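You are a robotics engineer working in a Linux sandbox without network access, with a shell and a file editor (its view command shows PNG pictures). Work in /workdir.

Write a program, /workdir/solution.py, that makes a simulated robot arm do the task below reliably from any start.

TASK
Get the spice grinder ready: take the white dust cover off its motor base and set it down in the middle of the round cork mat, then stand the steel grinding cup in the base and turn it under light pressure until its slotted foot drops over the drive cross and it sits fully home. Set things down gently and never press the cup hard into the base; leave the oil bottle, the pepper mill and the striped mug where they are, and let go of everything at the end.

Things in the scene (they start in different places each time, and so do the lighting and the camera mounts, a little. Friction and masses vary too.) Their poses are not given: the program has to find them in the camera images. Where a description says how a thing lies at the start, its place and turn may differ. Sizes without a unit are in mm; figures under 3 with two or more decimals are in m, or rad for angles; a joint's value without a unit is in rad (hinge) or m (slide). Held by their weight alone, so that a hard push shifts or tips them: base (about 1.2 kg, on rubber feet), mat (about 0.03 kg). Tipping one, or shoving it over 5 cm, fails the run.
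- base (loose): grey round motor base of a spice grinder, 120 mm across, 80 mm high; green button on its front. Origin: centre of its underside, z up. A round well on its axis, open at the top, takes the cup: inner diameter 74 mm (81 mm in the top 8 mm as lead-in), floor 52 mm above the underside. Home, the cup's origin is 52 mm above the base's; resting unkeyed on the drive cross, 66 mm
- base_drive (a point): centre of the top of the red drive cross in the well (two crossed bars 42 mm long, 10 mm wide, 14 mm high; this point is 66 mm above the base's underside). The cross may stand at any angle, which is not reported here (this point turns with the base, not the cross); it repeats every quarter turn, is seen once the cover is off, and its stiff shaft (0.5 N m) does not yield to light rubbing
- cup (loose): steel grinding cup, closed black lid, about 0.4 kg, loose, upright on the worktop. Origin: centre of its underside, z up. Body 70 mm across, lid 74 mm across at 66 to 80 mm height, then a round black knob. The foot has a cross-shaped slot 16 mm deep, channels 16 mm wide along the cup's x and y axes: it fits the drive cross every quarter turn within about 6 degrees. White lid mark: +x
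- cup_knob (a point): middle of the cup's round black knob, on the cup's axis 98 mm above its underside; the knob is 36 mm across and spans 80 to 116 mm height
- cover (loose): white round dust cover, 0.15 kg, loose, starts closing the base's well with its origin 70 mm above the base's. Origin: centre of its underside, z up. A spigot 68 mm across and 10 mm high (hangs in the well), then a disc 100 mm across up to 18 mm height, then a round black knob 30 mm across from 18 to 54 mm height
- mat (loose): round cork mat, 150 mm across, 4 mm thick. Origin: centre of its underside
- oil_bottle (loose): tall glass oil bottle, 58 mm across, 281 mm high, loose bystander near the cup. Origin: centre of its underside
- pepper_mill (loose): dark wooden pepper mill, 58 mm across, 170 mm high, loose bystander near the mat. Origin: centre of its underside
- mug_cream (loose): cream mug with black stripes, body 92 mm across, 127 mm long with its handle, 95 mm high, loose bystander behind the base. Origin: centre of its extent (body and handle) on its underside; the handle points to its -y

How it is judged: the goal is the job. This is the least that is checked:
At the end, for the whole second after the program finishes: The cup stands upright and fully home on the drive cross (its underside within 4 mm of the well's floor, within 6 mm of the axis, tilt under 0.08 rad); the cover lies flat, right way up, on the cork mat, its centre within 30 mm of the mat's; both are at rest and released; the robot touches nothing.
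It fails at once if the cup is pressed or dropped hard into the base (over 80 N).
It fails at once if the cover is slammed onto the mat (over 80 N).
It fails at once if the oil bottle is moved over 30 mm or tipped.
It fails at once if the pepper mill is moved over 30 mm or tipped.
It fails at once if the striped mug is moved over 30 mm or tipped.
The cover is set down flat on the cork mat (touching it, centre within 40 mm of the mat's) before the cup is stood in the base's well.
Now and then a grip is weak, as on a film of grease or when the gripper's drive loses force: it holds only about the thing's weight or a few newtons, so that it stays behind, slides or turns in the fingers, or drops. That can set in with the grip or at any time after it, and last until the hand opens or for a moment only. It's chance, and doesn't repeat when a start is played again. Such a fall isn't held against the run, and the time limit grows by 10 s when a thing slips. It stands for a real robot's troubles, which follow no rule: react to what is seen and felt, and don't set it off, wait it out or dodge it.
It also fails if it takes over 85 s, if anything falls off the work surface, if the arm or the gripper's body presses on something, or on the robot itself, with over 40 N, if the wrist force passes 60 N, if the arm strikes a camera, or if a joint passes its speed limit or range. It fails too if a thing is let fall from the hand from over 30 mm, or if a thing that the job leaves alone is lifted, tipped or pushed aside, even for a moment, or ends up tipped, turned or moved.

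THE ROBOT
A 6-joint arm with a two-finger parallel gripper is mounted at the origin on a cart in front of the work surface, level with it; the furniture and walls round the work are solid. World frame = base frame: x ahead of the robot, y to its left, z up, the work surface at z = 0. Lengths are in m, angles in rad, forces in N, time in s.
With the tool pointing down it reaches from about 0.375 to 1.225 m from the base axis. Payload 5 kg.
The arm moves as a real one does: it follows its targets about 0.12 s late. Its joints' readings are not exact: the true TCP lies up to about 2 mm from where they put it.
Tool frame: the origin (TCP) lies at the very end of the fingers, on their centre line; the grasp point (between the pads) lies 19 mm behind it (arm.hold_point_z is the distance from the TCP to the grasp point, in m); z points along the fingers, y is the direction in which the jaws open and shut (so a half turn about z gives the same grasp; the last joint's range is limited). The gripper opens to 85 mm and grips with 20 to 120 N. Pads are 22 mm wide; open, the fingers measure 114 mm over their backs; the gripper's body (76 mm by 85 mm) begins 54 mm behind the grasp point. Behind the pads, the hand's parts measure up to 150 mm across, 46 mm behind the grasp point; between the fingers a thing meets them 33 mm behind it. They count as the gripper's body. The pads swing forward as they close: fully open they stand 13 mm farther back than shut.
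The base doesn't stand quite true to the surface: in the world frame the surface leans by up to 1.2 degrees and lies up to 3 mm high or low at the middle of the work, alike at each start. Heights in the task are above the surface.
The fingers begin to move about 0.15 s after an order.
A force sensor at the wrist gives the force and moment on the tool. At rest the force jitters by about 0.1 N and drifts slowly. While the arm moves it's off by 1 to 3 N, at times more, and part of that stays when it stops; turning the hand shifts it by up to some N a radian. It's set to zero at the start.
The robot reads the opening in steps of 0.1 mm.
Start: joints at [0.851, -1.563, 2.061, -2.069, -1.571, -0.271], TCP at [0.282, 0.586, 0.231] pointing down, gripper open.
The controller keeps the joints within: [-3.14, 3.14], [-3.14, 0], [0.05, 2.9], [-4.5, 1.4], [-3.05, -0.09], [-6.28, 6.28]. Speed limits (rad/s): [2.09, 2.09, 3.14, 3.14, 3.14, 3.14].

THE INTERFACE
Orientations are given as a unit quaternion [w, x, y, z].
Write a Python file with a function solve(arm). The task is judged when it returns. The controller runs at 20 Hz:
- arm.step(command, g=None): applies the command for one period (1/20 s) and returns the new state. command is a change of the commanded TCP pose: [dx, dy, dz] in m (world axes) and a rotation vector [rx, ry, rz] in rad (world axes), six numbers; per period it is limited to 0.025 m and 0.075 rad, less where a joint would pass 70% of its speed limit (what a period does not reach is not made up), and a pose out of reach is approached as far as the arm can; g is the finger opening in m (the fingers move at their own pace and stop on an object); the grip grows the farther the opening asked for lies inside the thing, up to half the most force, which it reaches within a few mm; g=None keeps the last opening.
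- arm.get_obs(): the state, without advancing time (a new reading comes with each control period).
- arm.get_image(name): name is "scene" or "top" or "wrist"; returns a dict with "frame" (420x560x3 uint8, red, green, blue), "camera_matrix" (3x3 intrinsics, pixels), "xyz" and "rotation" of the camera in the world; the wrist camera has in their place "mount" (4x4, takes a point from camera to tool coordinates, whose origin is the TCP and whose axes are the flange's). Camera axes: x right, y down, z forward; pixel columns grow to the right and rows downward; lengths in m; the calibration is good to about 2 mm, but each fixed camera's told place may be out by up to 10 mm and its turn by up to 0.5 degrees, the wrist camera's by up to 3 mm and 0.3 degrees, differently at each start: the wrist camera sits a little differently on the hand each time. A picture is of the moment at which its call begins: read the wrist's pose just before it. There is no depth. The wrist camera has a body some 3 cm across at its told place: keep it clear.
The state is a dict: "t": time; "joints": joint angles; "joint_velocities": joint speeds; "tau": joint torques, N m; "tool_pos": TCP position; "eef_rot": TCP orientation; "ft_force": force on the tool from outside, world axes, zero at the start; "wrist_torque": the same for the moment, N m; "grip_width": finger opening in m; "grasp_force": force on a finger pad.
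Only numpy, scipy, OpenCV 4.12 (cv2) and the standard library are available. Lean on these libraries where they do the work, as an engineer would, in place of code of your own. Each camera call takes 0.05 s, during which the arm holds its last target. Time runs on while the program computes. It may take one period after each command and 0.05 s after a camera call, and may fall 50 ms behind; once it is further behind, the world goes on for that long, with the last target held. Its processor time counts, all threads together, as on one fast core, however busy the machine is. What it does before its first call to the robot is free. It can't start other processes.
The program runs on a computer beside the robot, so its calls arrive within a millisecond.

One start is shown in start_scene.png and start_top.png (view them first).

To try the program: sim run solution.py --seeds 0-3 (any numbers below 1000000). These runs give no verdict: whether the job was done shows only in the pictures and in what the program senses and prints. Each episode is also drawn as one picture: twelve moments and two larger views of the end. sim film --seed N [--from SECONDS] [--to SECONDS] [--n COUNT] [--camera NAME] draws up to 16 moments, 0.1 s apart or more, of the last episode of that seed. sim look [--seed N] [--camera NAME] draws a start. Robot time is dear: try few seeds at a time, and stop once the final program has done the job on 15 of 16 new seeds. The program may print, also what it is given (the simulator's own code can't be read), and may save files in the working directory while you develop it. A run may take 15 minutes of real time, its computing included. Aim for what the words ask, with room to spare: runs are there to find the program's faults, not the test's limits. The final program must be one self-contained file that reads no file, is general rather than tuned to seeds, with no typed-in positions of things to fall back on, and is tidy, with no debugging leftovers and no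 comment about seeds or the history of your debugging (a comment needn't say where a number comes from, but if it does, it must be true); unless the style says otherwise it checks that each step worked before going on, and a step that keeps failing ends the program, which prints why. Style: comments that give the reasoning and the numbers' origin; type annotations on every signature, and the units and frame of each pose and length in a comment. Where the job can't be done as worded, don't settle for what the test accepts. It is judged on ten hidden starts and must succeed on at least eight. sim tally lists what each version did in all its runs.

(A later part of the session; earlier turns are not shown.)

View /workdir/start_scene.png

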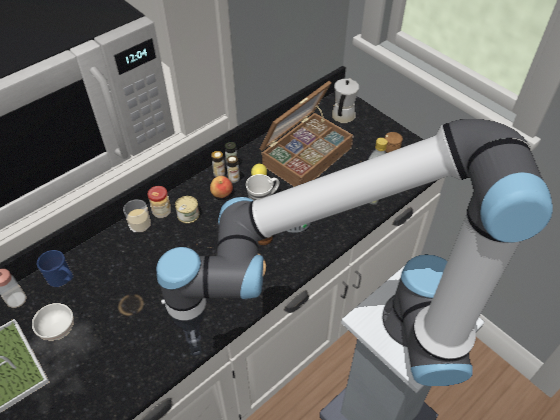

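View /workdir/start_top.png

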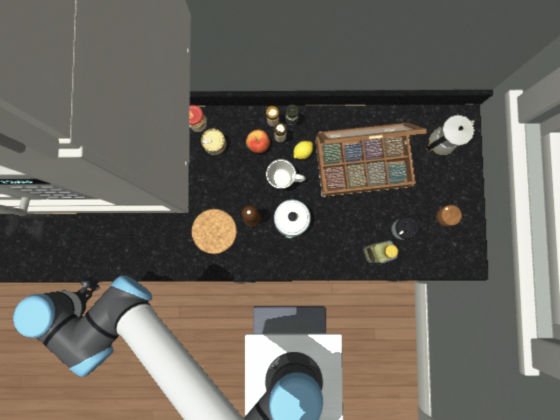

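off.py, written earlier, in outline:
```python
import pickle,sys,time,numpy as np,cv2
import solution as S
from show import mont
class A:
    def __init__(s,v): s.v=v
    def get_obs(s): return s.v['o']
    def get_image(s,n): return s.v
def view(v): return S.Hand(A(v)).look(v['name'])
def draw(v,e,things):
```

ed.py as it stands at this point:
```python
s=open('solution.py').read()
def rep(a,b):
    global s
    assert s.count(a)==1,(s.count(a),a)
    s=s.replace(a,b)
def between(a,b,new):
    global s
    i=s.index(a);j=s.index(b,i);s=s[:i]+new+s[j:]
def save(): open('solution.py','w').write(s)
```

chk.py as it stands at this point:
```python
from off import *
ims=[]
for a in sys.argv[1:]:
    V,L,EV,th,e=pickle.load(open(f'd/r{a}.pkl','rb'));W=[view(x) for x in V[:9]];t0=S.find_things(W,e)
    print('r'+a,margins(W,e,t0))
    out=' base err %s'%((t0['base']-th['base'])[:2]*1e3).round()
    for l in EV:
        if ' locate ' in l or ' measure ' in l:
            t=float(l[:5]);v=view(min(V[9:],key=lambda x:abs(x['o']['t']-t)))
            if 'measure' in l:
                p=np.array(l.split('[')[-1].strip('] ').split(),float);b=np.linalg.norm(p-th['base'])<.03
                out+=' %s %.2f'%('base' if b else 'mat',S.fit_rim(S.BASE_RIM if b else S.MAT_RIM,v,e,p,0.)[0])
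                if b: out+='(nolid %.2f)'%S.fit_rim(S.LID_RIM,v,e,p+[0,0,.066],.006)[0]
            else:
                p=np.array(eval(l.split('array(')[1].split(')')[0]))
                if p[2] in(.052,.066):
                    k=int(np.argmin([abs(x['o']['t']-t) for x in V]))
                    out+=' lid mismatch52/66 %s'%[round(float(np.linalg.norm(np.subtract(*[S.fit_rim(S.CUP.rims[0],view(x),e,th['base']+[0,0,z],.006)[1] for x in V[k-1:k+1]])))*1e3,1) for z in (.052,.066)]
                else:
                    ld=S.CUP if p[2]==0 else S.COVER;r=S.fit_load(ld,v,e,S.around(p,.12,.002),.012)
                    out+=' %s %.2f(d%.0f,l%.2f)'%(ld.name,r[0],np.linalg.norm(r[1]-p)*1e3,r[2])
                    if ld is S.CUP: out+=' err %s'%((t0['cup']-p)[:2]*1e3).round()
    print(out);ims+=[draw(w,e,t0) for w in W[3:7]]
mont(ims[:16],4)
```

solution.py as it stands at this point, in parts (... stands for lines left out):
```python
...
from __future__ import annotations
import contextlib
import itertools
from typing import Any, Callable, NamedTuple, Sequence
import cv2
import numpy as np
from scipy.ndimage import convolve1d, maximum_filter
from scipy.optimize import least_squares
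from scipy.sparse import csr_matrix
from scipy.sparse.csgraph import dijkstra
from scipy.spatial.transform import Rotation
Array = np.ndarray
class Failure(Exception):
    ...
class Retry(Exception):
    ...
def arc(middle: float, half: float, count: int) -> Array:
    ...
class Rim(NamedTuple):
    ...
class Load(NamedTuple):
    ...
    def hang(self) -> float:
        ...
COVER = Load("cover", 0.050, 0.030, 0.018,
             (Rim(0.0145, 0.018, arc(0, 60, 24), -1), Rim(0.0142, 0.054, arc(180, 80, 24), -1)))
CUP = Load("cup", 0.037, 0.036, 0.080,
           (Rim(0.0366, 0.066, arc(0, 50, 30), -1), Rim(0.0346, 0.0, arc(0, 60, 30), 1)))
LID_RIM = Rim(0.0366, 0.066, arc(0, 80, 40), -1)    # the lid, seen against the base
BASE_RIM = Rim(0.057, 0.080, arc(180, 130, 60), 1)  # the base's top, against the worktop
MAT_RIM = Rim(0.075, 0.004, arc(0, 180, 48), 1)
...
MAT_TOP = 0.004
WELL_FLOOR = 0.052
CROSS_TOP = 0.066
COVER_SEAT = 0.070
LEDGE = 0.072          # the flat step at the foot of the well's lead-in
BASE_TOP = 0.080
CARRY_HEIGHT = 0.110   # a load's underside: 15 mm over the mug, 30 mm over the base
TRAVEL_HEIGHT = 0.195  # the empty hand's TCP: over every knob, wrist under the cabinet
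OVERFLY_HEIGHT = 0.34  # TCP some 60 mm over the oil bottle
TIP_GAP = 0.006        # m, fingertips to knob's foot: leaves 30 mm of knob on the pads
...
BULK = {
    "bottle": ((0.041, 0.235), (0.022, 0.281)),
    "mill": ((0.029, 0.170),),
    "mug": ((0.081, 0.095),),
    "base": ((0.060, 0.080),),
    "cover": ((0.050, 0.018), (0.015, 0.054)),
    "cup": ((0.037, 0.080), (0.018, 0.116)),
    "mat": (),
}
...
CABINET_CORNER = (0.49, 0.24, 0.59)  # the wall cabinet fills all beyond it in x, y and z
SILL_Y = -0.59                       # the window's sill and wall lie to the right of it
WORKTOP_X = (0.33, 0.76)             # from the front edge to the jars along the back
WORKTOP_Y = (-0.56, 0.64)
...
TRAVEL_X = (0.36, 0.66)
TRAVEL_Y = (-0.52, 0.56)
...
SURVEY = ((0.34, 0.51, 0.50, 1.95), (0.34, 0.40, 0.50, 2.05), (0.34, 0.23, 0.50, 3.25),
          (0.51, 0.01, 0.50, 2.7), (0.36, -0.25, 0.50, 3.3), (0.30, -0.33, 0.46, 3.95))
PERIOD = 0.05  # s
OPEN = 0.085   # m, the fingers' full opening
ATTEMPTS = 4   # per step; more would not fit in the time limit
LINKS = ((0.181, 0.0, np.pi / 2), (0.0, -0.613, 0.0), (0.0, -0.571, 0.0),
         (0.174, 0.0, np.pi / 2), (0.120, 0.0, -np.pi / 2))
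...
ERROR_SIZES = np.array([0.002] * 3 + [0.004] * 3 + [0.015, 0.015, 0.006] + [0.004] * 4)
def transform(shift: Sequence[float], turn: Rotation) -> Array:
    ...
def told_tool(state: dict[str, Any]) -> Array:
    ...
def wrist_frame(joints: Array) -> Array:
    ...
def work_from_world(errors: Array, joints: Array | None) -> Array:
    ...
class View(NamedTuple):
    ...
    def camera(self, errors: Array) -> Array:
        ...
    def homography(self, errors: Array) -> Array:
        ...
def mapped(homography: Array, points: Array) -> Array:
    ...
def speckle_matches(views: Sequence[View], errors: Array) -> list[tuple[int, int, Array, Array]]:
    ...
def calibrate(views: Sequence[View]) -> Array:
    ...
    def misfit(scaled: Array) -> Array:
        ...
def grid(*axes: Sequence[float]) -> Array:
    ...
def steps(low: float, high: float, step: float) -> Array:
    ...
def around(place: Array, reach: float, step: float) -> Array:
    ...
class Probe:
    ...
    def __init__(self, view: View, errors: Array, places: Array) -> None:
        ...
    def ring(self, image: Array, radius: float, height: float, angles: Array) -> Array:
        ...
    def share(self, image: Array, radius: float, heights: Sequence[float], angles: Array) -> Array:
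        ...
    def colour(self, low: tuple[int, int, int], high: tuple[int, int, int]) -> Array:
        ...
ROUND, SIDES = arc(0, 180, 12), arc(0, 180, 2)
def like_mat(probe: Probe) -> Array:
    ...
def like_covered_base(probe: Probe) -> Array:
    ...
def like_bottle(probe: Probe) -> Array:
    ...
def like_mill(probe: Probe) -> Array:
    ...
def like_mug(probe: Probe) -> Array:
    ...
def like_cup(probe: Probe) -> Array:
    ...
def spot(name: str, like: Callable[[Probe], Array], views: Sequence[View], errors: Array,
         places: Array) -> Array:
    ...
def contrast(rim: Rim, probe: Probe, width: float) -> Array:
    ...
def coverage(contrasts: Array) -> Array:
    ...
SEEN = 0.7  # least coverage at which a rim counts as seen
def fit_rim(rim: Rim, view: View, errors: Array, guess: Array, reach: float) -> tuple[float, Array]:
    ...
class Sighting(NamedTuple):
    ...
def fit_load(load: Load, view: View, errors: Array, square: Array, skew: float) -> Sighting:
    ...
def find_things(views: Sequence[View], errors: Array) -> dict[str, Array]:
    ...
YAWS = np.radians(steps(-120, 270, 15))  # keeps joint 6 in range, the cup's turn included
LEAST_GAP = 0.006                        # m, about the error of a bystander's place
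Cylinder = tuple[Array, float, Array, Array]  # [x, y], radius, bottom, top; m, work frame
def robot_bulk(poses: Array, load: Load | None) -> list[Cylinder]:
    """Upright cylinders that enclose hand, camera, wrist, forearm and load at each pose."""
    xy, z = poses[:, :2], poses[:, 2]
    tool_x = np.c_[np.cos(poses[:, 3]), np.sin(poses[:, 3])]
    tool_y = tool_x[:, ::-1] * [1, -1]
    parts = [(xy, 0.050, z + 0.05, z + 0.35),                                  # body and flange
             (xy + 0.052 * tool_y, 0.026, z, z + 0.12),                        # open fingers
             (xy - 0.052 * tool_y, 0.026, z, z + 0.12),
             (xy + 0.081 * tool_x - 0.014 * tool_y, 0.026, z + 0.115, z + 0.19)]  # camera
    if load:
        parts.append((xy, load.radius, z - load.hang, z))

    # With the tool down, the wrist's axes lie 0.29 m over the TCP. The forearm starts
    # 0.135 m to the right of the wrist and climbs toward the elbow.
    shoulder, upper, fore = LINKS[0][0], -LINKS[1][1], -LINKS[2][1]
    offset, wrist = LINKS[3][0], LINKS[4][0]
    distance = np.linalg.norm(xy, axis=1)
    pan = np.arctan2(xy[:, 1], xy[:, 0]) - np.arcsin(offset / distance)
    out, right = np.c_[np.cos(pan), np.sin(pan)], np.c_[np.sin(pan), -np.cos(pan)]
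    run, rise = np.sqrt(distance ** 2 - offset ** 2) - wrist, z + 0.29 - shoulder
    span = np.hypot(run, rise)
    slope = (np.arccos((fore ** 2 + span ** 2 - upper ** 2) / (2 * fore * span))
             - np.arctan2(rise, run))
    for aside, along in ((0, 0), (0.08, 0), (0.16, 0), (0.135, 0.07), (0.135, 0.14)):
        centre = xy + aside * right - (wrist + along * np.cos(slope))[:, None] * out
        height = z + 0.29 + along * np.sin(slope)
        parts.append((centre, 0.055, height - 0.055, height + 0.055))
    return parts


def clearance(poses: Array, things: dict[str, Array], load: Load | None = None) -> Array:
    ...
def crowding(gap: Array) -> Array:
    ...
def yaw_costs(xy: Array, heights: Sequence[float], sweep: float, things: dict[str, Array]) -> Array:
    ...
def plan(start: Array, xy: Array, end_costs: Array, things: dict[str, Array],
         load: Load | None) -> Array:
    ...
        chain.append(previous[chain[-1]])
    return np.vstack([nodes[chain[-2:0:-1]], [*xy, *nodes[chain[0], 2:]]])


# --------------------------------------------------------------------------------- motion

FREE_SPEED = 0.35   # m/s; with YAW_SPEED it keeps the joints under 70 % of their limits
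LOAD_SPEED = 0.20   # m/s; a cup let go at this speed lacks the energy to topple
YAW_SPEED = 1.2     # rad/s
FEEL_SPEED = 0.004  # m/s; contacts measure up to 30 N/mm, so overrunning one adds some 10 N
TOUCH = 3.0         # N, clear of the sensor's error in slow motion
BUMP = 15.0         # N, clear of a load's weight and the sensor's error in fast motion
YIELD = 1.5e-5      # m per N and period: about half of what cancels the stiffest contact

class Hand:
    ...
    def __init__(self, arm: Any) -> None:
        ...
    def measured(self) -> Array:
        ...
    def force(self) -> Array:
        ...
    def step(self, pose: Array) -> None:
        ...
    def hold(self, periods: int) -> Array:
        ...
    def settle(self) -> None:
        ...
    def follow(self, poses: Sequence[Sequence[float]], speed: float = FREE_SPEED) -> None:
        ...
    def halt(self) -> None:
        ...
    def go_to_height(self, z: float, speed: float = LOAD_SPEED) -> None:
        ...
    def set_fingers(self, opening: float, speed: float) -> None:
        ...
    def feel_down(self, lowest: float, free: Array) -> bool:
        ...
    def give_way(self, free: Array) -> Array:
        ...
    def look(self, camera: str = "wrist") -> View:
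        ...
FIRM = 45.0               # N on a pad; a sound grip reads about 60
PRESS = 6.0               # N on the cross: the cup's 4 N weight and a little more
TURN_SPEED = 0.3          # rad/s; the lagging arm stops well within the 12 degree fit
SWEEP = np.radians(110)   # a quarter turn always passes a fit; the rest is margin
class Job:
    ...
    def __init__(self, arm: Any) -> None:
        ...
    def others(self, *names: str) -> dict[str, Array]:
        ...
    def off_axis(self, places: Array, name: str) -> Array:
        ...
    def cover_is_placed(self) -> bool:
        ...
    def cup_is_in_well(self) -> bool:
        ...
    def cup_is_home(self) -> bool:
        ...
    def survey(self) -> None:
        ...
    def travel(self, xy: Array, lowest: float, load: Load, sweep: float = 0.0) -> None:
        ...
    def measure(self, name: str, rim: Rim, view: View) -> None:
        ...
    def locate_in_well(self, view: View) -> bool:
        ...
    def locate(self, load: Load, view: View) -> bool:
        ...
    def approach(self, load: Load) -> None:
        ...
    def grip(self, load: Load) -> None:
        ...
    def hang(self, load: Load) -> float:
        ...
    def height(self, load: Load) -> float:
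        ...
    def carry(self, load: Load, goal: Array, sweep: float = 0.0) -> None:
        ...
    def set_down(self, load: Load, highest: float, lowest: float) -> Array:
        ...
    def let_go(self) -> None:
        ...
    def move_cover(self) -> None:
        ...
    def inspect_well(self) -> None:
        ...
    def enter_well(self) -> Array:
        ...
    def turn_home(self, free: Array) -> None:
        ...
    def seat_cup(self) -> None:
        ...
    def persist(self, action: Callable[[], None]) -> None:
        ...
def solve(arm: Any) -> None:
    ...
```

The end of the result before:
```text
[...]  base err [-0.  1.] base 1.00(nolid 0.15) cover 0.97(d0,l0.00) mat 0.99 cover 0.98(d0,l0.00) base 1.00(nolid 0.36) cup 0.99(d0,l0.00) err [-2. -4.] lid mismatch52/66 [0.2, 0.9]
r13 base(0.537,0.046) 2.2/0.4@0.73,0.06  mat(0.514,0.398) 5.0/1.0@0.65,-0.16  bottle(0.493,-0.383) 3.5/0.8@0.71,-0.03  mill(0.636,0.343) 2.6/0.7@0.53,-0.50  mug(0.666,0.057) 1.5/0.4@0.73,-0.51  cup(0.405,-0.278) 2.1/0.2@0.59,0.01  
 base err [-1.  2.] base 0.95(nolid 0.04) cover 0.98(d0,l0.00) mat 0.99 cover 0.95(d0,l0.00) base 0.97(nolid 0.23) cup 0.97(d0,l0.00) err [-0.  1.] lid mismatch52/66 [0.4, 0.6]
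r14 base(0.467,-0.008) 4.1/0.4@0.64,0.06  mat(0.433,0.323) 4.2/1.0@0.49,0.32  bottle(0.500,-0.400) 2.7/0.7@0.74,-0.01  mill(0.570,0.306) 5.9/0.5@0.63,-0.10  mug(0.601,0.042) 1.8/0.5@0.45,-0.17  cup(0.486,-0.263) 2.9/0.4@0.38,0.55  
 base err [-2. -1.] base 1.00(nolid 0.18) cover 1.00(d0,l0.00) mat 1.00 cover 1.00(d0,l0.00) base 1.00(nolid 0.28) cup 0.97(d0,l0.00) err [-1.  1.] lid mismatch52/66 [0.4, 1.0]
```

```bash
cd /workdir; sed -i 's/V\[k-1:k+1\]/V[-2:]/' chk.py; python3 chk.py 9 10 11 12 13 14 | grep -o "lid mis.*"; python3 - <<'E'
from off import *
ims=[]
for a in range(9,15):
    V,L,EV,th,e=pickle.load(open(f'd/r{a}.pkl','rb'));print([l.split()[-1][:6] for l in EV if ' height ' in l],(e*1e3).round(1));ims.append(V[-2]['frame'])
mont(ims,3)
E
cat solution.py; python3 -m pyflakes solution.py
```

View /workdir/m.png

```text
lid mismatch52/66 [0.3, 4.0]
lid mismatch52/66 [0.6, 3.3]
lid mismatch52/66 [0.7, 3.0]
lid mismatch52/66 [0.4, 3.2]
lid mismatch52/66 [0.4, 3.6]
lid mismatch52/66 [0.6, 3.1]
['0.1091', '0.0664', '0.0664', '0.0525'] [ 1.4 -2.7 -1.4 -0.9 -1.3  2.  -5.6 -3.6 -1.3  0.5 -0.  -5.7 -3.7]
['0.1096', '0.0666', '0.0666', '0.0527'] [ 1.2 -2.  -0.9  0.7 -1.9  8.2 -5.8 -3.6 -1.5  0.4  0.1 -5.7 -3.8]
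['0.1101', '0.0669', '0.0669', '0.0534'] [ 1.9  0.1 -0.8 -0.7 -3.1  6.2 -6.1 -3.8  1.6  0.9 -0.6 -5.5 -3.7]
['0.1096', '0.0671', '0.0671', '0.0526'] [-0.1 -1.9 -0.7  1.1 -1.4  3.7 -5.4 -3.8 -0.5  0.6 -0.2 -5.4 -3.9]
['0.1095', '0.0671', '0.0671', '0.0531'] [ 2.3 -2.5 -1.  -1.8 -3.1  5.  -5.5 -3.5 -1.5  0.8 -0.4 -5.5 -3.8]
['0.1097', '0.0670', '0.0670', '0.0535'] [-1.1 -0.5 -0.2 -1.2 -1.5  9.3 -5.2 -3.7 -1.2  0.3  0.2 -5.6 -3.8]
"""Get the spice grinder ready: dust cover onto the cork mat, cup home in the base.

The arm photographs the worktop, calibrates itself on the stone's speckle and finds the
things. It carries cover and cup by their knobs, round the bystanders and under the wall
cabinet, sets them down by feel, and turns the cup on the drive cross until it drops.

Units are m, rad, s and N unless a comment says otherwise. Frames:
  world  the robot's base frame, in which it reports poses and takes commands;
  work   the world frame levelled so that the worktop is z = 0, with the joints' reading
         errors taken out;
  tool   origin at the TCP, z along the fingers, y along the jaws' travel.
A "pose" is [x, y, z, yaw] of the TCP in the work frame with the fingers pointing down;
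yaw is the heading of the tool's x axis. A "place" is [x, y, z] of the centre of a thing's
underside in the work frame. Sizes are the task's unless marked as measured or chosen.
"""
from __future__ import annotations

import contextlib
import itertools
from typing import Any, Callable, NamedTuple, Sequence

import cv2
import numpy as np
from scipy.ndimage import convolve1d, maximum_filter
from scipy.optimize import least_squares
from scipy.sparse import csr_matrix
from scipy.sparse.csgraph import dijkstra
from scipy.spatial.transform import Rotation

Array = np.ndarray


class Failure(Exception):
    """The job cannot go on."""


class Retry(Exception):
    """A step did not work, but the thing can be found and gripped afresh."""


# ----------------------------------------------------------------------------- the things

def arc(middle: float, half: float, count: int) -> Array:
    """Angles (rad) round a thing's axis, 0 facing the camera; the arguments are degrees."""
    return np.radians(middle + half * ((2 * np.arange(count) + 1) / count - 1))


class Rim(NamedTuple):
    """A stretch of a circular edge that shows clearly in pictures."""
    radius: float  # m from the thing's axis
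    height: float  # m above its underside
    angles: Array  # rad, see arc()
    sign: int      # +1 if brighter inside than outside, -1 if darker


class Load(NamedTuple):
    """A thing that is carried by its knob."""
    name: str
    radius: float          # m, at its widest
    knob_width: float      # m
    knob_foot: float       # m above its underside
    rims: tuple[Rim, ...]  # the first stays in sight when the thing is held

    @property
    def hang(self) -> float:
        """How far (m) its underside is below the TCP when freshly gripped."""
        return self.knob_foot + TIP_GAP


# The rims' radii were measured in wrist pictures; bevels make them a little under nominal.
# Cover: the black knob against the white disc. Cup: the steel wall, from lid to foot.
COVER = Load("cover", 0.050, 0.030, 0.018,
             (Rim(0.0145, 0.018, arc(0, 60, 24), -1), Rim(0.0142, 0.054, arc(180, 80, 24), -1)))
CUP = Load("cup", 0.037, 0.036, 0.080,
           (Rim(0.0366, 0.066, arc(0, 50, 30), -1), Rim(0.0346, 0.0, arc(0, 60, 30), 1)))
LID_RIM = Rim(0.0366, 0.066, arc(0, 80, 40), -1)    # the lid, seen against the base
BASE_RIM = Rim(0.057, 0.080, arc(180, 130, 60), 1)  # the base's top, against the worktop
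MAT_RIM = Rim(0.075, 0.004, arc(0, 180, 48), 1)

# Heights, m, work frame.
MAT_TOP = 0.004
WELL_FLOOR = 0.052
CROSS_TOP = 0.066
COVER_SEAT = 0.070
LEDGE = 0.072          # the flat step at the foot of the well's lead-in
BASE_TOP = 0.080
CARRY_HEIGHT = 0.110   # a load's underside: 15 mm over the mug, 30 mm over the base
TRAVEL_HEIGHT = 0.195  # the empty hand's TCP: over every knob, wrist under the cabinet
OVERFLY_HEIGHT = 0.34  # TCP some 60 mm over the oil bottle
TIP_GAP = 0.006        # m, fingertips to knob's foot: leaves 30 mm of knob on the pads

# Each thing as upright cylinders (radius, top), m from its place. The bottle is square in
# the pictures, hence half its diagonal; the mug's radius takes in its handle at any turn.
BULK = {
    "bottle": ((0.041, 0.235), (0.022, 0.281)),
    "mill": ((0.029, 0.170),),
    "mug": ((0.081, 0.095),),
    "base": ((0.060, 0.080),),
    "cover": ((0.050, 0.018), (0.015, 0.054)),
    "cup": ((0.037, 0.080), (0.018, 0.116)),
    "mat": (),
}

# The fixed furniture, m, work frame, measured in the camera pictures.
CABINET_CORNER = (0.49, 0.24, 0.59)  # the wall cabinet fills all beyond it in x, y and z
SILL_Y = -0.59                       # the window's sill and wall lie to the right of it
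WORKTOP_X = (0.33, 0.76)             # from the front edge to the jars along the back
WORKTOP_Y = (-0.56, 0.64)
# Where the TCP may travel: over the worktop, short of the tall clutter along its back.
TRAVEL_X = (0.36, 0.66)
TRAVEL_Y = (-0.52, 0.56)

# Survey poses, clear of the cabinet. They are spread out so that bottle and fingers do not
# hide a thing from all of them, and turned so that the camera's offset on the hand shows.
SURVEY = ((0.34, 0.51, 0.50, 1.95), (0.34, 0.40, 0.50, 2.05), (0.34, 0.23, 0.50, 3.25),
          (0.51, 0.01, 0.50, 2.7), (0.36, -0.25, 0.50, 3.3), (0.30, -0.33, 0.46, 3.95))

PERIOD = 0.05  # s
OPEN = 0.085   # m, the fingers' full opening
ATTEMPTS = 4   # per step; more would not fit in the time limit


# ------------------------------------------------------------- kinematics and calibration

# Denavit-Hartenberg rows (d m, a m, alpha rad) of a UR10e's first five joints; the model
# reproduces the poses that this arm reports.
LINKS = ((0.181, 0.0, np.pi / 2), (0.0, -0.613, 0.0), (0.0, -0.571, 0.0),
         (0.174, 0.0, np.pi / 2), (0.120, 0.0, -np.pi / 2))

# Expected sizes of the errors that calibration finds: the wrist camera's shift (3, m) and
# turn (3, rad) in its own frame, the worktop's lean (2, rad) and height (m) in the world
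# frame, and the reading errors of joints 2 to 5 (rad).
ERROR_SIZES = np.array([0.002] * 3 + [0.004] * 3 + [0.015, 0.015, 0.006] + [0.004] * 4)


def transform(shift: Sequence[float], turn: Rotation) -> Array:
    """The 4x4 matrix that turns, then shifts (m)."""
    matrix = np.eye(4)
    matrix[:3, :3], matrix[:3, 3] = turn.as_matrix(), shift
    return matrix


def told_tool(state: dict[str, Any]) -> Array:
    """Tool to world (4x4, m) as the robot reports it."""
    return transform(state["tool_pos"], Rotation.from_quat(state["eef_rot"], scalar_first=True))


def wrist_frame(joints: Array) -> Array:
    """Fifth link to world (4x4, m) for the first five joint angles (rad)."""
    frame = np.diag([-1.0, -1.0, 1.0, 1.0])  # the table's base frame faces backward
    for angle, (d, a, alpha) in zip(joints, LINKS):
        c, s, ca, sa = np.cos(angle), np.sin(angle), np.cos(alpha), np.sin(alpha)
        frame = frame @ np.array([[c, -s * ca, s * sa, a * c], [s, c * ca, -c * sa, a * s],
                                  [0, sa, ca, d], [0, 0, 0, 1]])
    return frame


def work_from_world(errors: Array, joints: Array | None) -> Array:
    """Told world to true work frame (4x4, m); give the joints for what rides on the hand."""
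    level = transform([0, 0, errors[8]], Rotation.from_rotvec([errors[6], errors[7], 0]))
    if joints is None:
        return level
    told = np.asarray(joints)[:5]
    return level @ wrist_frame(told + np.r_[0, errors[9:]]) @ np.linalg.inv(wrist_frame(told))


class View(NamedTuple):
    """A picture and where it was taken."""
    rgb: Array
    grey: Array           # 0 to 255, NaN where the gripper is in the way
    intrinsics: Array     # 3x3, pixels
    told: Array           # camera to world as reported, 4x4, m
    joints: Array | None  # rad; None for a fixed camera

    def camera(self, errors: Array) -> Array:
        """Camera to work frame (4x4, m)."""
        camera = work_from_world(errors, self.joints) @ self.told
        if self.joints is None:
            return camera
        return camera @ transform(errors[:3], Rotation.from_rotvec(errors[3:6]))

    def homography(self, errors: Array) -> Array:
        """Worktop [x, y] (m, work frame) to pixels (3x3)."""
        return self.intrinsics @ np.linalg.inv(self.camera(errors))[:3, [0, 1, 3]]


def mapped(homography: Array, points: Array) -> Array:
    """2-D points (N x 2) taken through a homography."""
    return cv2.perspectiveTransform(points.reshape(-1, 1, 2).astype(float), homography)[:, 0]


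def speckle_matches(views: Sequence[View], errors: Array) -> list[tuple[int, int, Array, Array]]:
    """Spots of the worktop seen twice: (view, other view, pixels, other pixels)."""
    cell, window = 0.0015, (21, 21)  # m per plan pixel, near the camera's own; patch, pixels
    plan_to_work = np.array([[0, cell, WORKTOP_X[0]], [cell, 0, WORKTOP_Y[0]], [0, 0, 1]])
    size = (int(np.ptp(WORKTOP_Y) / cell), int(np.ptp(WORKTOP_X) / cell))
    warps = [view.homography(errors) @ plan_to_work for view in views]
    plans, masks = [], []
    for view, warp in zip(views, warps):
        plan = cv2.warpPerspective(np.nan_to_num(view.grey, nan=255), warp, size, borderValue=255,
                                   flags=cv2.WARP_INVERSE_MAP | cv2.INTER_LINEAR)
        level = cv2.GaussianBlur(plan, None, 4)  # dividing by it takes out exposure and shade
        speckle = cv2.GaussianBlur(plan, None, 1) / (level + 1) - 1
        plans.append(np.clip(128 + 300 * speckle, 0, 255).astype(np.uint8))
        masks.append(cv2.erode((level < 110).astype(np.uint8), np.ones(window)))  # dark stone
    matches = []
    for i, j in itertools.combinations(range(len(views)), 2):
        here = cv2.goodFeaturesToTrack(plans[i], 60, 0.01, 20, mask=masks[i] & masks[j])
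        if here is None:
            continue
        there, tracked, _ = cv2.calcOpticalFlowPyrLK(plans[i], plans[j], here, None,
                                                     winSize=window, maxLevel=2)
        likeness = [cv2.matchTemplate(cv2.getRectSubPix(plans[i], window, a[0]),
                                      cv2.getRectSubPix(plans[j], window, b[0]),
                                      cv2.TM_CCOEFF_NORMED)[0, 0] if ok else 0
                    for a, b, ok in zip(here, there, tracked[:, 0])]
        good = np.array(likeness) > 0.85  # true matches were measured at 0.9 and more
        if good.any():
            matches.append((i, j, mapped(warps[i], here[good]), mapped(warps[j], there[good])))
    return matches


def calibrate(views: Sequence[View]) -> Array:
    """The errors (see ERROR_SIZES) with which all wrist views agree about the worktop."""
    noise = 0.0002  # m, a little over the measured scatter of a match
    matches = speckle_matches(views, np.zeros_like(ERROR_SIZES))

    def misfit(scaled: Array) -> Array:
        back = [np.linalg.inv(view.homography(scaled * ERROR_SIZES)) for view in views]
        gaps = [(mapped(back[i], a) - mapped(back[j], b)).ravel() / noise
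                for i, j, a, b in matches]
        return np.concatenate(gaps + [scaled])  # the last keeps unobservable errors small

    fit = least_squares(misfit, np.zeros_like(ERROR_SIZES), loss="soft_l1", ftol=1e-4)
    if sum(len(match[2]) for match in matches) < 50 or np.median(np.abs(fit.fun)) > 2:
        raise Failure("the wrist camera could not be calibrated on the worktop")
    return fit.x * ERROR_SIZES


# --------------------------------------------------------------------------------- vision

def grid(*axes: Sequence[float]) -> Array:
    """Every combination of the axes' values, one per row."""
    return np.stack(np.meshgrid(*axes, indexing="ij"), axis=-1).reshape(-1, len(axes))


def steps(low: float, high: float, step: float) -> Array:
    """Evenly spaced values with both ends included."""
    return np.arange(low, high + step / 2, step)


def around(place: Array, reach: float, step: float) -> Array:
    """A level square of places, `reach` (m) to each side of a place and `step` (m) apart."""
    return place + grid(steps(-reach, reach, step), steps(-reach, reach, step), [0.0])


class Probe:
    """Reads one view on circles round many trial places at once."""

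    def __init__(self, view: View, errors: Array, places: Array) -> None:
        camera = view.camera(errors)
        projection = view.intrinsics @ np.linalg.inv(camera)[:3]
        toward = camera[:2, 3] - places[:, :2]
        toward /= np.linalg.norm(toward, axis=1, keepdims=True) + 1e-9
        self.view = view
        # Homogeneous pixels of each place, and of 1 m toward the camera, aside and up.
        self.origin = (projection[:, :3] @ places.T + projection[:, 3:]).astype(np.float32)
        self.toward = (projection[:, :2] @ toward.T).astype(np.float32)
        self.aside = (projection[:, :2] @ (toward[:, ::-1] * [-1, 1]).T).astype(np.float32)
        self.up = projection[:, 2:3].astype(np.float32)

    def ring(self, image: Array, radius: float, height: float, angles: Array) -> Array:
        """Image values (angles x places) `radius` out and `height` up (m); NaN if unseen."""
        turn = angles.astype(np.float32)[:, None, None]
        pixels = (self.origin + height * self.up
                  + radius * np.cos(turn) * self.toward + radius * np.sin(turn) * self.aside)
        return cv2.remap(image, pixels[:, 0] / pixels[:, 2], pixels[:, 1] / pixels[:, 2],
                         cv2.INTER_LINEAR, borderValue=np.nan)

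    def share(self, image: Array, radius: float, heights: Sequence[float], angles: Array) -> Array:
        """The mean, per place, over rings at several heights (m)."""
        return np.mean([self.ring(image, radius, h, angles) for h in heights], axis=(0, 1))

    def colour(self, low: tuple[int, int, int], high: tuple[int, int, int]) -> Array:
        """An image that is 1 within a range of OpenCV hue, saturation and value, else 0."""
        inside = cv2.inRange(cv2.cvtColor(self.view.rgb, cv2.COLOR_RGB2HSV), low, high) > 0
        return np.where(np.isnan(self.view.grey), np.nan, inside).astype(np.float32)


# How much each trial place on the worktop looks like a thing, up to 1: its colour where its
# body would be, less that colour just outside. The colour ranges were read off the pictures.
ROUND, SIDES = arc(0, 180, 12), arc(0, 180, 2)


def like_mat(probe: Probe) -> Array:
    """A flat disc of cork."""
    cork = probe.colour((8, 50, 90), (32, 190, 255))
< truncated lines 310-680 >
...st read

    def others(self, *names: str) -> dict[str, Array]:
        """The places of all things but the named ones."""
        return {name: place for name, place in self.things.items() if name not in names}

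    def off_axis(self, places: Array, name: str) -> Array:
        """The level distance (m) of one or more places from a thing's axis."""
        return np.linalg.norm(places[..., :2] - self.things[name][:2], axis=-1)

    def cover_is_placed(self) -> bool:
        """Whether the cover was last seen flat and within 8 mm of the mat's middle."""
        return bool(self.off_axis(self.things["cover"], "mat") < 0.008 and self.lean < 0.1)

    def cup_is_in_well(self) -> bool:
        """Whether the cup was last seen with its foot in the well."""
        return bool(WELL_FLOOR <= self.things["cup"][2] <= CROSS_TOP)

    def cup_is_home(self) -> bool:
        """Whether the cup was last seen on the well's floor."""
        return bool(abs(self.things["cup"][2] - WELL_FLOOR) < 0.001)

    def survey(self) -> None:
        """Calibrate, find the things, and come down to travel height over the base."""
        hand = self.hand
        top = hand.look("top")  # the arm starts out of this camera's way
        views = [hand.look()]
        hand.go_to_height(OVERFLY_HEIGHT, FREE_SPEED)
        for pose in SURVEY:
            hand.follow([pose])
            views.append(hand.look())
        hand.errors = calibrate(views)
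        self.things = find_things(views + [top, hand.look("scene")], hand.errors)

        xy = self.things["base"][:2]
        heights = (COVER_SEAT + COVER.hang, OVERFLY_HEIGHT)
        costs = yaw_costs(xy, heights, 0.0, self.others("base", "cover"))
        if not np.isfinite(costs.min()):
            raise Failure("there is no room for the hand over the base")
        yaw = YAWS[np.argmin(3 * costs + np.abs(YAWS - np.pi) / YAW_SPEED)]
        hand.follow([[*xy, OVERFLY_HEIGHT, yaw], [*xy, TRAVEL_HEIGHT, yaw]])
        self.measure("base", BASE_RIM, hand.look())

    def travel(self, xy: Array, lowest: float, load: Load, sweep: float = 0.0) -> None:
        """Go level to [x, y], turned so that the TCP can sink to `lowest` (m, work frame).

        `load` is what the hand is to work on there and `sweep` (rad) how far it may turn there.
        """
        hand, standing = self.hand, self.others(load.name)
        beside = self.others(load.name, "base") if lowest > BASE_TOP else standing
        costs = yaw_costs(xy, (lowest, TRAVEL_HEIGHT), sweep, beside)
        hand.follow(plan(hand.pose, xy, costs, standing, hand.load),
                    LOAD_SPEED if hand.load else FREE_SPEED)

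    def measure(self, name: str, rim: Rim, view: View) -> None:
        """Refine the base's or the mat's place in a picture from straight above it."""
        seen, self.things[name] = fit_rim(rim, view, self.hand.errors, self.things[name], 0.02)
        if seen < SEEN:
            raise Failure(f"the {name}'s rim cannot be made out")

    def locate_in_well(self, view: View) -> bool:
        """Look for the cup in the well, where its foot is hidden; if it is there, note how deep."""
        hand, axis = self.hand, self.things["base"][:2]
        if fit_rim(LID_RIM, view, hand.errors, np.r_[axis, CROSS_TOP], 0.006)[0] < SEEN:
            return False
        # Seen again from a quarter turn away, the lid's near edge gives the same place only at
        # its true height (measured: within about 1 mm, and some 3 mm apart if 14 mm wrong).
        aside = np.where(np.abs(YAWS - hand.pose[3]) > 1.5, 0.0, np.inf)
        hand.follow(plan(hand.pose, axis, aside, self.others("cup"), None))
        views = (view, hand.look())
        depths = []
        for z in (WELL_FLOOR, CROSS_TOP):
            (_, a), (seen, b) = (fit_rim(CUP.rims[0], v, hand.errors, np.r_[axis, z], 0.006)
                                 for v in views)
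            depths.append((np.linalg.norm(a - b) if seen > SEEN else np.inf, (a + b) / 2))
        mismatch, place = min(depths, key=lambda depth: depth[0])
        if mismatch > 0.004:
            return False
        self.things["cup"], self.lean = place, 0.0
        return True

    def locate(self, load: Load, view: View) -> bool:
        """Look for a load near its last known place; if it is seen, note where."""
        last = self.things[load.name]
        if load is CUP and self.off_axis(last, "base") < 0.06 and self.locate_in_well(view):
            return True
        reach, skew = (0.12, 0.012) if self.lost else (0.02, 0.0)  # m; a fall may tilt it
        square = around(last, reach, 0.002)
        # One picture gives no depth, so each trial place stands on whatever is under it.
        from_base = self.off_axis(square, "base")
        square[:, 2] = np.select(
            [from_base < 0.009, from_base < 0.06, self.off_axis(square, "mat") < 0.09],
            [COVER_SEAT, BASE_TOP, MAT_TOP], 0.0)
        sighting = fit_load(load, view, self.hand.errors, square, skew)
        if sighting.coverage < SEEN:
            return False
        self.things[load.name], self.lean = sighting.place, sighting.lean
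        return True

    def approach(self, load: Load) -> None:
        """Bring the open hand over a load and measure the load's place from there."""
        searching = self.lost
        for _ in range(ATTEMPTS):
            place = self.things[load.name]
            if searching:
                self.travel(place[:2], TRAVEL_HEIGHT, load)
            else:
                sweep = SWEEP if load is CUP and self.cup_is_in_well() else 0.0
                self.travel(place[:2], place[2] + load.hang, load, sweep)
            if not self.locate(load, self.hand.look()):
                self.lost = searching = True  # so the next look is wider
            elif searching or self.off_axis(place, load.name) > 0.012:
                searching = False  # go right over it and look again
            else:
                self.lost = False
                return
        raise Failure(f"the {load.name} cannot be seen standing upright")

    def grip(self, load: Load) -> None:
        """Take a load by its knob from above."""
        hand, place = self.hand, self.things[load.name]
        z, yaw = place[2] + load.hang, hand.pose[3]
        hand.opening = load.knob_width + 0.024  # 12 mm to spare on each side
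        hand.follow([[*place[:2], min(z + 0.05, hand.pose[2]), yaw], [*place[:2], z, yaw]], 0.12)
        for _ in range(ATTEMPTS):
            hand.set_fingers(load.knob_width - 0.008, 0.04)  # far enough inside for a full grip
            if abs(hand.state["grip_width"] - load.knob_width) > 0.004:
                raise Retry(f"the fingers missed the {load.name}'s knob")
            if hand.state["grasp_force"] > FIRM:
                break
            print(f"{hand.state['t']:.1f} s: the grip on the {load.name} feels weak")
            hand.set_fingers(load.knob_width + 0.024, 0.15)
        else:
            raise Retry(f"the {load.name} could not be gripped firmly")
        hand.load, self.hang_bias, self.last_hang = load, 0.0, load.hang
        self.hang_bias, self.last_hang = self.hang(load) - load.hang, load.hang

    def hang(self, load: Load) -> float:
        """How far (m) the held load's underside is seen below the TCP: it may have slid."""
        hand = self.hand
        hangs = load.hang + steps(-0.020, 0.040, 0.0005)  # the knob's length, and a margin
        places = hand.measured()[:3] - np.outer(hangs, [0, 0, 1])
        contrasts = contrast(load.rims[0], Probe(hand.look(), hand.errors, places), 0.0006)
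        best = contrasts.mean(axis=0).argmax()
        if coverage(contrasts)[best] > SEEN / 2:  # a load held a little askew fits only in part
            self.last_hang = float(hangs[best]) - self.hang_bias
        return self.last_hang

    def height(self, load: Load) -> float:
        """The height of the held load's underside (m, work frame)."""
        return float(self.hand.measured()[2]) - self.hang(load)

    def carry(self, load: Load, goal: Array, sweep: float = 0.0) -> None:
        """Lift the gripped load and take it over a place where it may turn by `sweep` (rad)."""
        support = self.things[load.name][2]
        self.hand.go_to_height(CARRY_HEIGHT + load.hang, LOAD_SPEED)
        if self.hang(load) - load.hang > 0.005 or self.hand.state["grasp_force"] < FIRM:
            self.set_down(load, support, support)
            raise Retry(f"the {load.name} was not held fast and was put back")
        try:
            self.travel(goal[:2], goal[2] + load.hang, load, sweep)
        except Failure:  # there is no path: do not end with the load in the air
            self.set_down(load, support, support)
            self.let_go()
            raise

    def set_down(self, load: Load, highest: float, lowest: float) -> Array:
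        """Lower a load until it is borne, expected between two heights (m, work frame).

        Returns the force read while it still hung freely (N, world axes).
        """
        hand = self.hand
        # First to where even a slide of the knob's whole length cannot make it touch, then,
        # after a fresh look at how it hangs, to just over the support.
        for gap, speed in ((0.032, LOAD_SPEED), (0.004, 0.06)):
            z = highest + load.radius * self.lean + gap + self.hang(load)
            if z < hand.pose[2]:
                hand.go_to_height(z, speed)
        free = hand.hold(3)
        if not hand.feel_down(lowest + load.knob_foot - 0.004, free):
            raise Retry(f"nothing was felt under the {load.name}")
        return free

    def let_go(self) -> None:
        """Open the fingers and rise straight to travel height."""
        hand = self.hand
        hand.load = None
        hand.set_fingers(0.060, 0.15)  # 12 mm or more clear of either knob on each side
        hand.opening = OPEN
        hand.go_to_height(TRAVEL_HEIGHT, LOAD_SPEED)

    def move_cover(self) -> None:
        """Take the cover to the middle of the mat and see that it lies there."""
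        self.approach(COVER)
        if self.cover_is_placed():
            return
        self.grip(COVER)
        goal = self.things["mat"] + [0, 0, MAT_TOP]
        self.carry(COVER, goal)
        self.set_down(COVER, MAT_TOP, MAT_TOP)
        self.things["cover"] = goal
        self.let_go()
        view = self.hand.look()
        self.measure("mat", MAT_RIM, view)
        if not (self.locate(COVER, view) and self.cover_is_placed()):
            raise Retry("the cover is not seen flat in the middle of the mat")

    def inspect_well(self) -> None:
        """Measure the uncovered base's axis and see that the red cross is on it."""
        self.travel(self.things["base"][:2], TRAVEL_HEIGHT, CUP)
        view = self.hand.look()
        self.measure("base", BASE_RIM, view)
        red = (view.rgb[..., 0] > 1.2 * view.rgb[..., 1]).astype(np.float32)
        probe = Probe(view, self.hand.errors, self.things["base"][None])
        if not probe.share(red, 0.006, [CROSS_TOP], ROUND)[0] > 0.5:
            raise Retry("the drive cross is not seen in the well")

    def enter_well(self) -> Array:
        """Stand the held cup in the well; returns the force as set_down() does."""
        hand = self.hand
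        # The ledge does not guide the cup: if it catches, try 2 mm (the play) to each side.
        for nudge in 0.002 * np.array([[0, 0], [1, 0], [-1, 0], [0, 1], [0, -1]]):
            z, yaw = hand.pose[2:]
            if self.height(CUP) < BASE_TOP:
                z += 0.003
                hand.go_to_height(z, LOAD_SPEED)
            hand.follow([[*(self.things["base"][:2] + nudge), z, yaw]], LOAD_SPEED)
            free = self.set_down(CUP, LEDGE, WELL_FLOOR)
            if self.height(CUP) < (CROSS_TOP + LEDGE) / 2:
                return free
        raise Retry("the cup keeps catching on the well's ledge")

    def turn_home(self, free: Array) -> None:
        """Turn the cup on the cross under light pressure, and follow it down when it drops.

        `free` is the force read with the cup hanging freely (N, world axes).
        """
        hand = self.hand
        last_yaw = hand.pose[3] - SWEEP
        deadline = hand.state["t"] + 2 * SWEEP / TURN_SPEED
        while self.height(CUP) > WELL_FLOOR + 0.003:
            resting = hand.measured()[2]
            while hand.measured()[2] > resting - 0.0015:
                if hand.pose[3] < last_yaw or hand.state["t"] > deadline:
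                    raise Retry("the cup did not drop within a quarter turn")
                # Turn only while the cross bears the cup: that ends as the slot lines up.
                borne = hand.force()[2] - free[2]
                rise = np.clip((borne - PRESS) * YIELD, -0.0002, 0.0002)
                turn = TURN_SPEED * PERIOD if borne > TOUCH else 0.0
                hand.step(hand.pose + np.r_[hand.give_way(free), rise, -turn])
            if not hand.feel_down(WELL_FLOOR + CUP.knob_foot - 0.004, free):
                raise Retry("the well's floor was not felt")
            hand.hold(2)

    def seat_cup(self) -> None:
        """Stand the cup in the well, turn it home and see that it stays there."""
        self.approach(CUP)
        if self.cup_is_home():
            return
        goal = self.things["base"] + [0, 0, WELL_FLOOR]
        if self.cup_is_in_well():  # the hand turned to look at it: find room for the sweep again
            self.travel(goal[:2], WELL_FLOOR + CUP.hang, CUP, SWEEP)
            self.grip(CUP)
        else:
            self.grip(CUP)
            self.carry(CUP, goal, SWEEP)
        self.turn_home(self.enter_well())
        self.things["cup"] = goal
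        self.let_go()
        if not (self.locate(CUP, self.hand.look()) and self.cup_is_home()):
            raise Retry("the cup is not seen fully home")

    def persist(self, action: Callable[[], None]) -> None:
        """Do a step, and begin it afresh with an open hand if it did not work."""
        hand = self.hand
        for _ in range(ATTEMPTS):
            try:
                action()
                return
            except Retry as trouble:
                print(f"{hand.state['t']:.1f} s: {trouble}")
                if hand.load:
                    self.things[hand.load.name][:2] = hand.measured()[:2]
                    self.lost = True
                    with contextlib.suppress(Retry):  # if it is still held, do not let it fall
                        hand.feel_down(hand.load.knob_foot, hand.hold(4))
                self.let_go()
        raise Failure(f"{action.__name__} failed {ATTEMPTS} times")


def solve(arm: Any) -> None:
    """Do the job, or print why it could not be done."""
    job = Job(arm)
    try:
        job.survey()
        for action in (job.move_cover, job.inspect_well, job.seat_cup):
            job.persist(action)
    except (Failure, Retry) as reason:
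        print(f"Stopped: {reason}.")
    else:
        print("Done: the cover is on the mat and the cup is home.")
```

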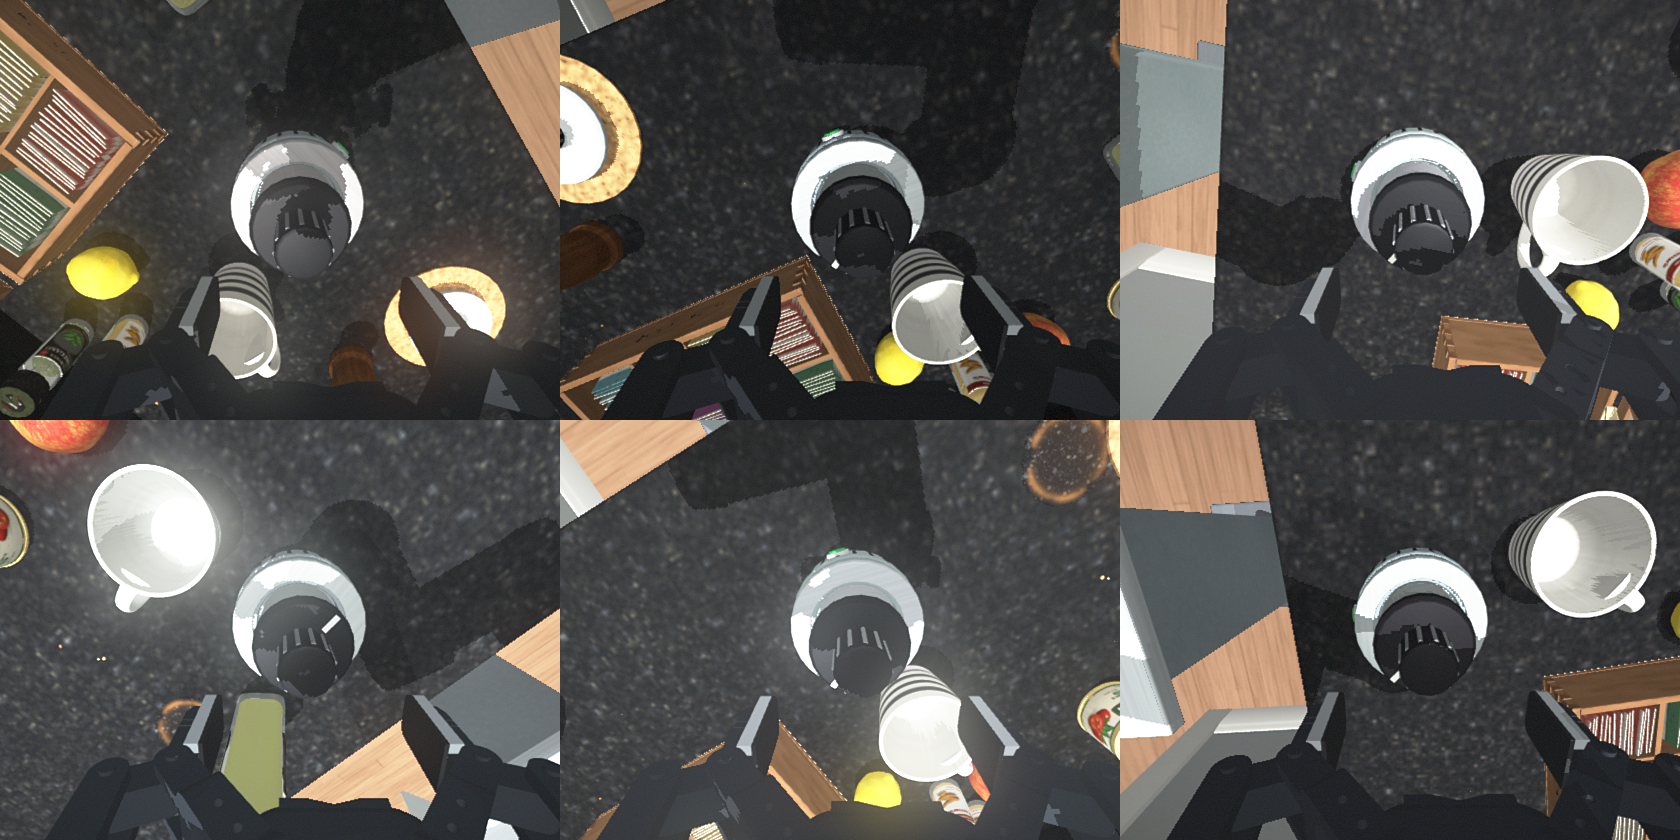

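```bash
cd /workdir; python3 - <<'E'
from ed import *
rep("Sizes are the task's unless marked as measured or chosen.","The things' sizes are the task's unless marked as measured.")
rep('''The bottle is square in
# the pictures, hence half its diagonal; the mug's radius takes in its handle at any turn.''','''The bottle is square in
# the pictures, hence half its diagonal, and its neck was sized from them; the mug's radius
# takes in its handle at any turn.''')
rep("# the table's base frame faces backward","# the first link's frame faces backward")
rep("# true matches were measured at 0.9 and more","# true matches typically measure over 0.9")
rep("# per step; more would not fit in the time limit","# per step; a clean run leaves some 30 s for second tries")
rep("# m/s; a cup let go at this speed lacks the energy to topple","# m/s; slow, so that a load that slips lands upright and close by")
rep('''    parts = [(xy, 0.050''','''    # The gripper's given sizes and the camera's told mount, each with a few mm added.
    parts = [(xy, 0.050''')
rep("if self.height(CUP) < (CROSS_TOP + LEDGE) / 2:","if self.height(CUP) < LEDGE - 0.002:  # heights read up to 1.5 mm high")
rep("while self.height(CUP) > WELL_FLOOR + 0.003:","while self.height(CUP) > WELL_FLOOR + 0.005:  # on the cross it stands 14 mm higher")
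rep("while hand.measured()[2] > resting - 0.0015:","while hand.measured()[2] > resting - 0.0015:  # more than a contact gives")
rep('''        if mismatch > 0.004:
''','''        if mismatch > 0.004:  # m; it stands at neither height
''')
rep('''        if not hand.feel_down(lowest + load.knob_foot - 0.004, free):''','''        # At the limit the fingertips themselves would be 4 mm into the load.
        if not hand.feel_down(lowest + load.knob_foot - 0.004, free):''')
rep('''        from_base = self.off_axis(square, "base")
''','''        # The radii are the spigot's play in the well, the base, and the mat, with margins.
        from_base = self.off_axis(square, "base")
''')
save()
E
awk 'length>100' solution.py; sim run solution.py --seeds 200-207 | grep -v -E "drawn|printed"
```

```text
seed 200: ran (47.38 s, 0.53 s of it while the program computed)
  peaks (forces smoothed over 0.04 s; joint_speed as a share of its limit): {'wrist_N': 9.5, 'joint_speed': 0.51}
    Done: the cover is on the mat and the cup is home.
seed 201: ran (52.67 s, 0.47 s of it while the program computed)
  peaks (forces smoothed over 0.04 s; joint_speed as a share of its limit): {'wrist_N': 9.63, 'joint_speed': 0.51}
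    14.9 s: the grip on the cover feels weak
    16.6 s: the grip on the cover feels weak
    Done: the cover is on the mat and the cup is home.
seed 202: ran (45.51 s, 0.46 s of it while the program computed)
  peaks (forces smoothed over 0.04 s; joint_speed as a share of its limit): {'wrist_N': 6.95, 'joint_speed': 0.51}
    Done: the cover is on the mat and the cup is home.
seed 203: ran (47.55 s, 0.5 s of it while the program computed)
  peaks (forces smoothed over 0.04 s; joint_speed as a share of its limit): {'wrist_N': 7.75, 'joint_speed': 0.51}
    Done: the cover is on the mat and the cup is home.
seed 204: ran (47.75 s, 0.55 s of it while the program computed)
  peaks (forces smoothed over 0.04 s; joint_speed as a share of its limit): {'wrist_N': 8.37, 'joint_speed': 0.51}
    Done: the cover is on the mat and the cup is home.
seed 205: ran (50.88 s, 0.53 s of it while the program computed)
  peaks (forces smoothed over 0.04 s; joint_speed as a share of its limit): {'wrist_N': 8.36, 'joint_speed': 0.51}
    Done: the cover is on the mat and the cup is home.
seed 206: ran (49.3 s, 0.5 s of it while the program computed)
  peaks (forces smoothed over 0.04 s; joint_speed as a share of its limit): {'wrist_N': 9.16, 'joint_speed': 0.51}
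    Done: the cover is on the mat and the cup is home.
seed 207: ran (46.38 s, 0.48 s of it while the program computed)
  peaks (forces smoothed over 0.04 s; joint_speed as a share of its limit): {'wrist_N': 10.12, 'joint_speed': 0.51}
    Done: the cover is on the mat and the cup is home.
8 run
```

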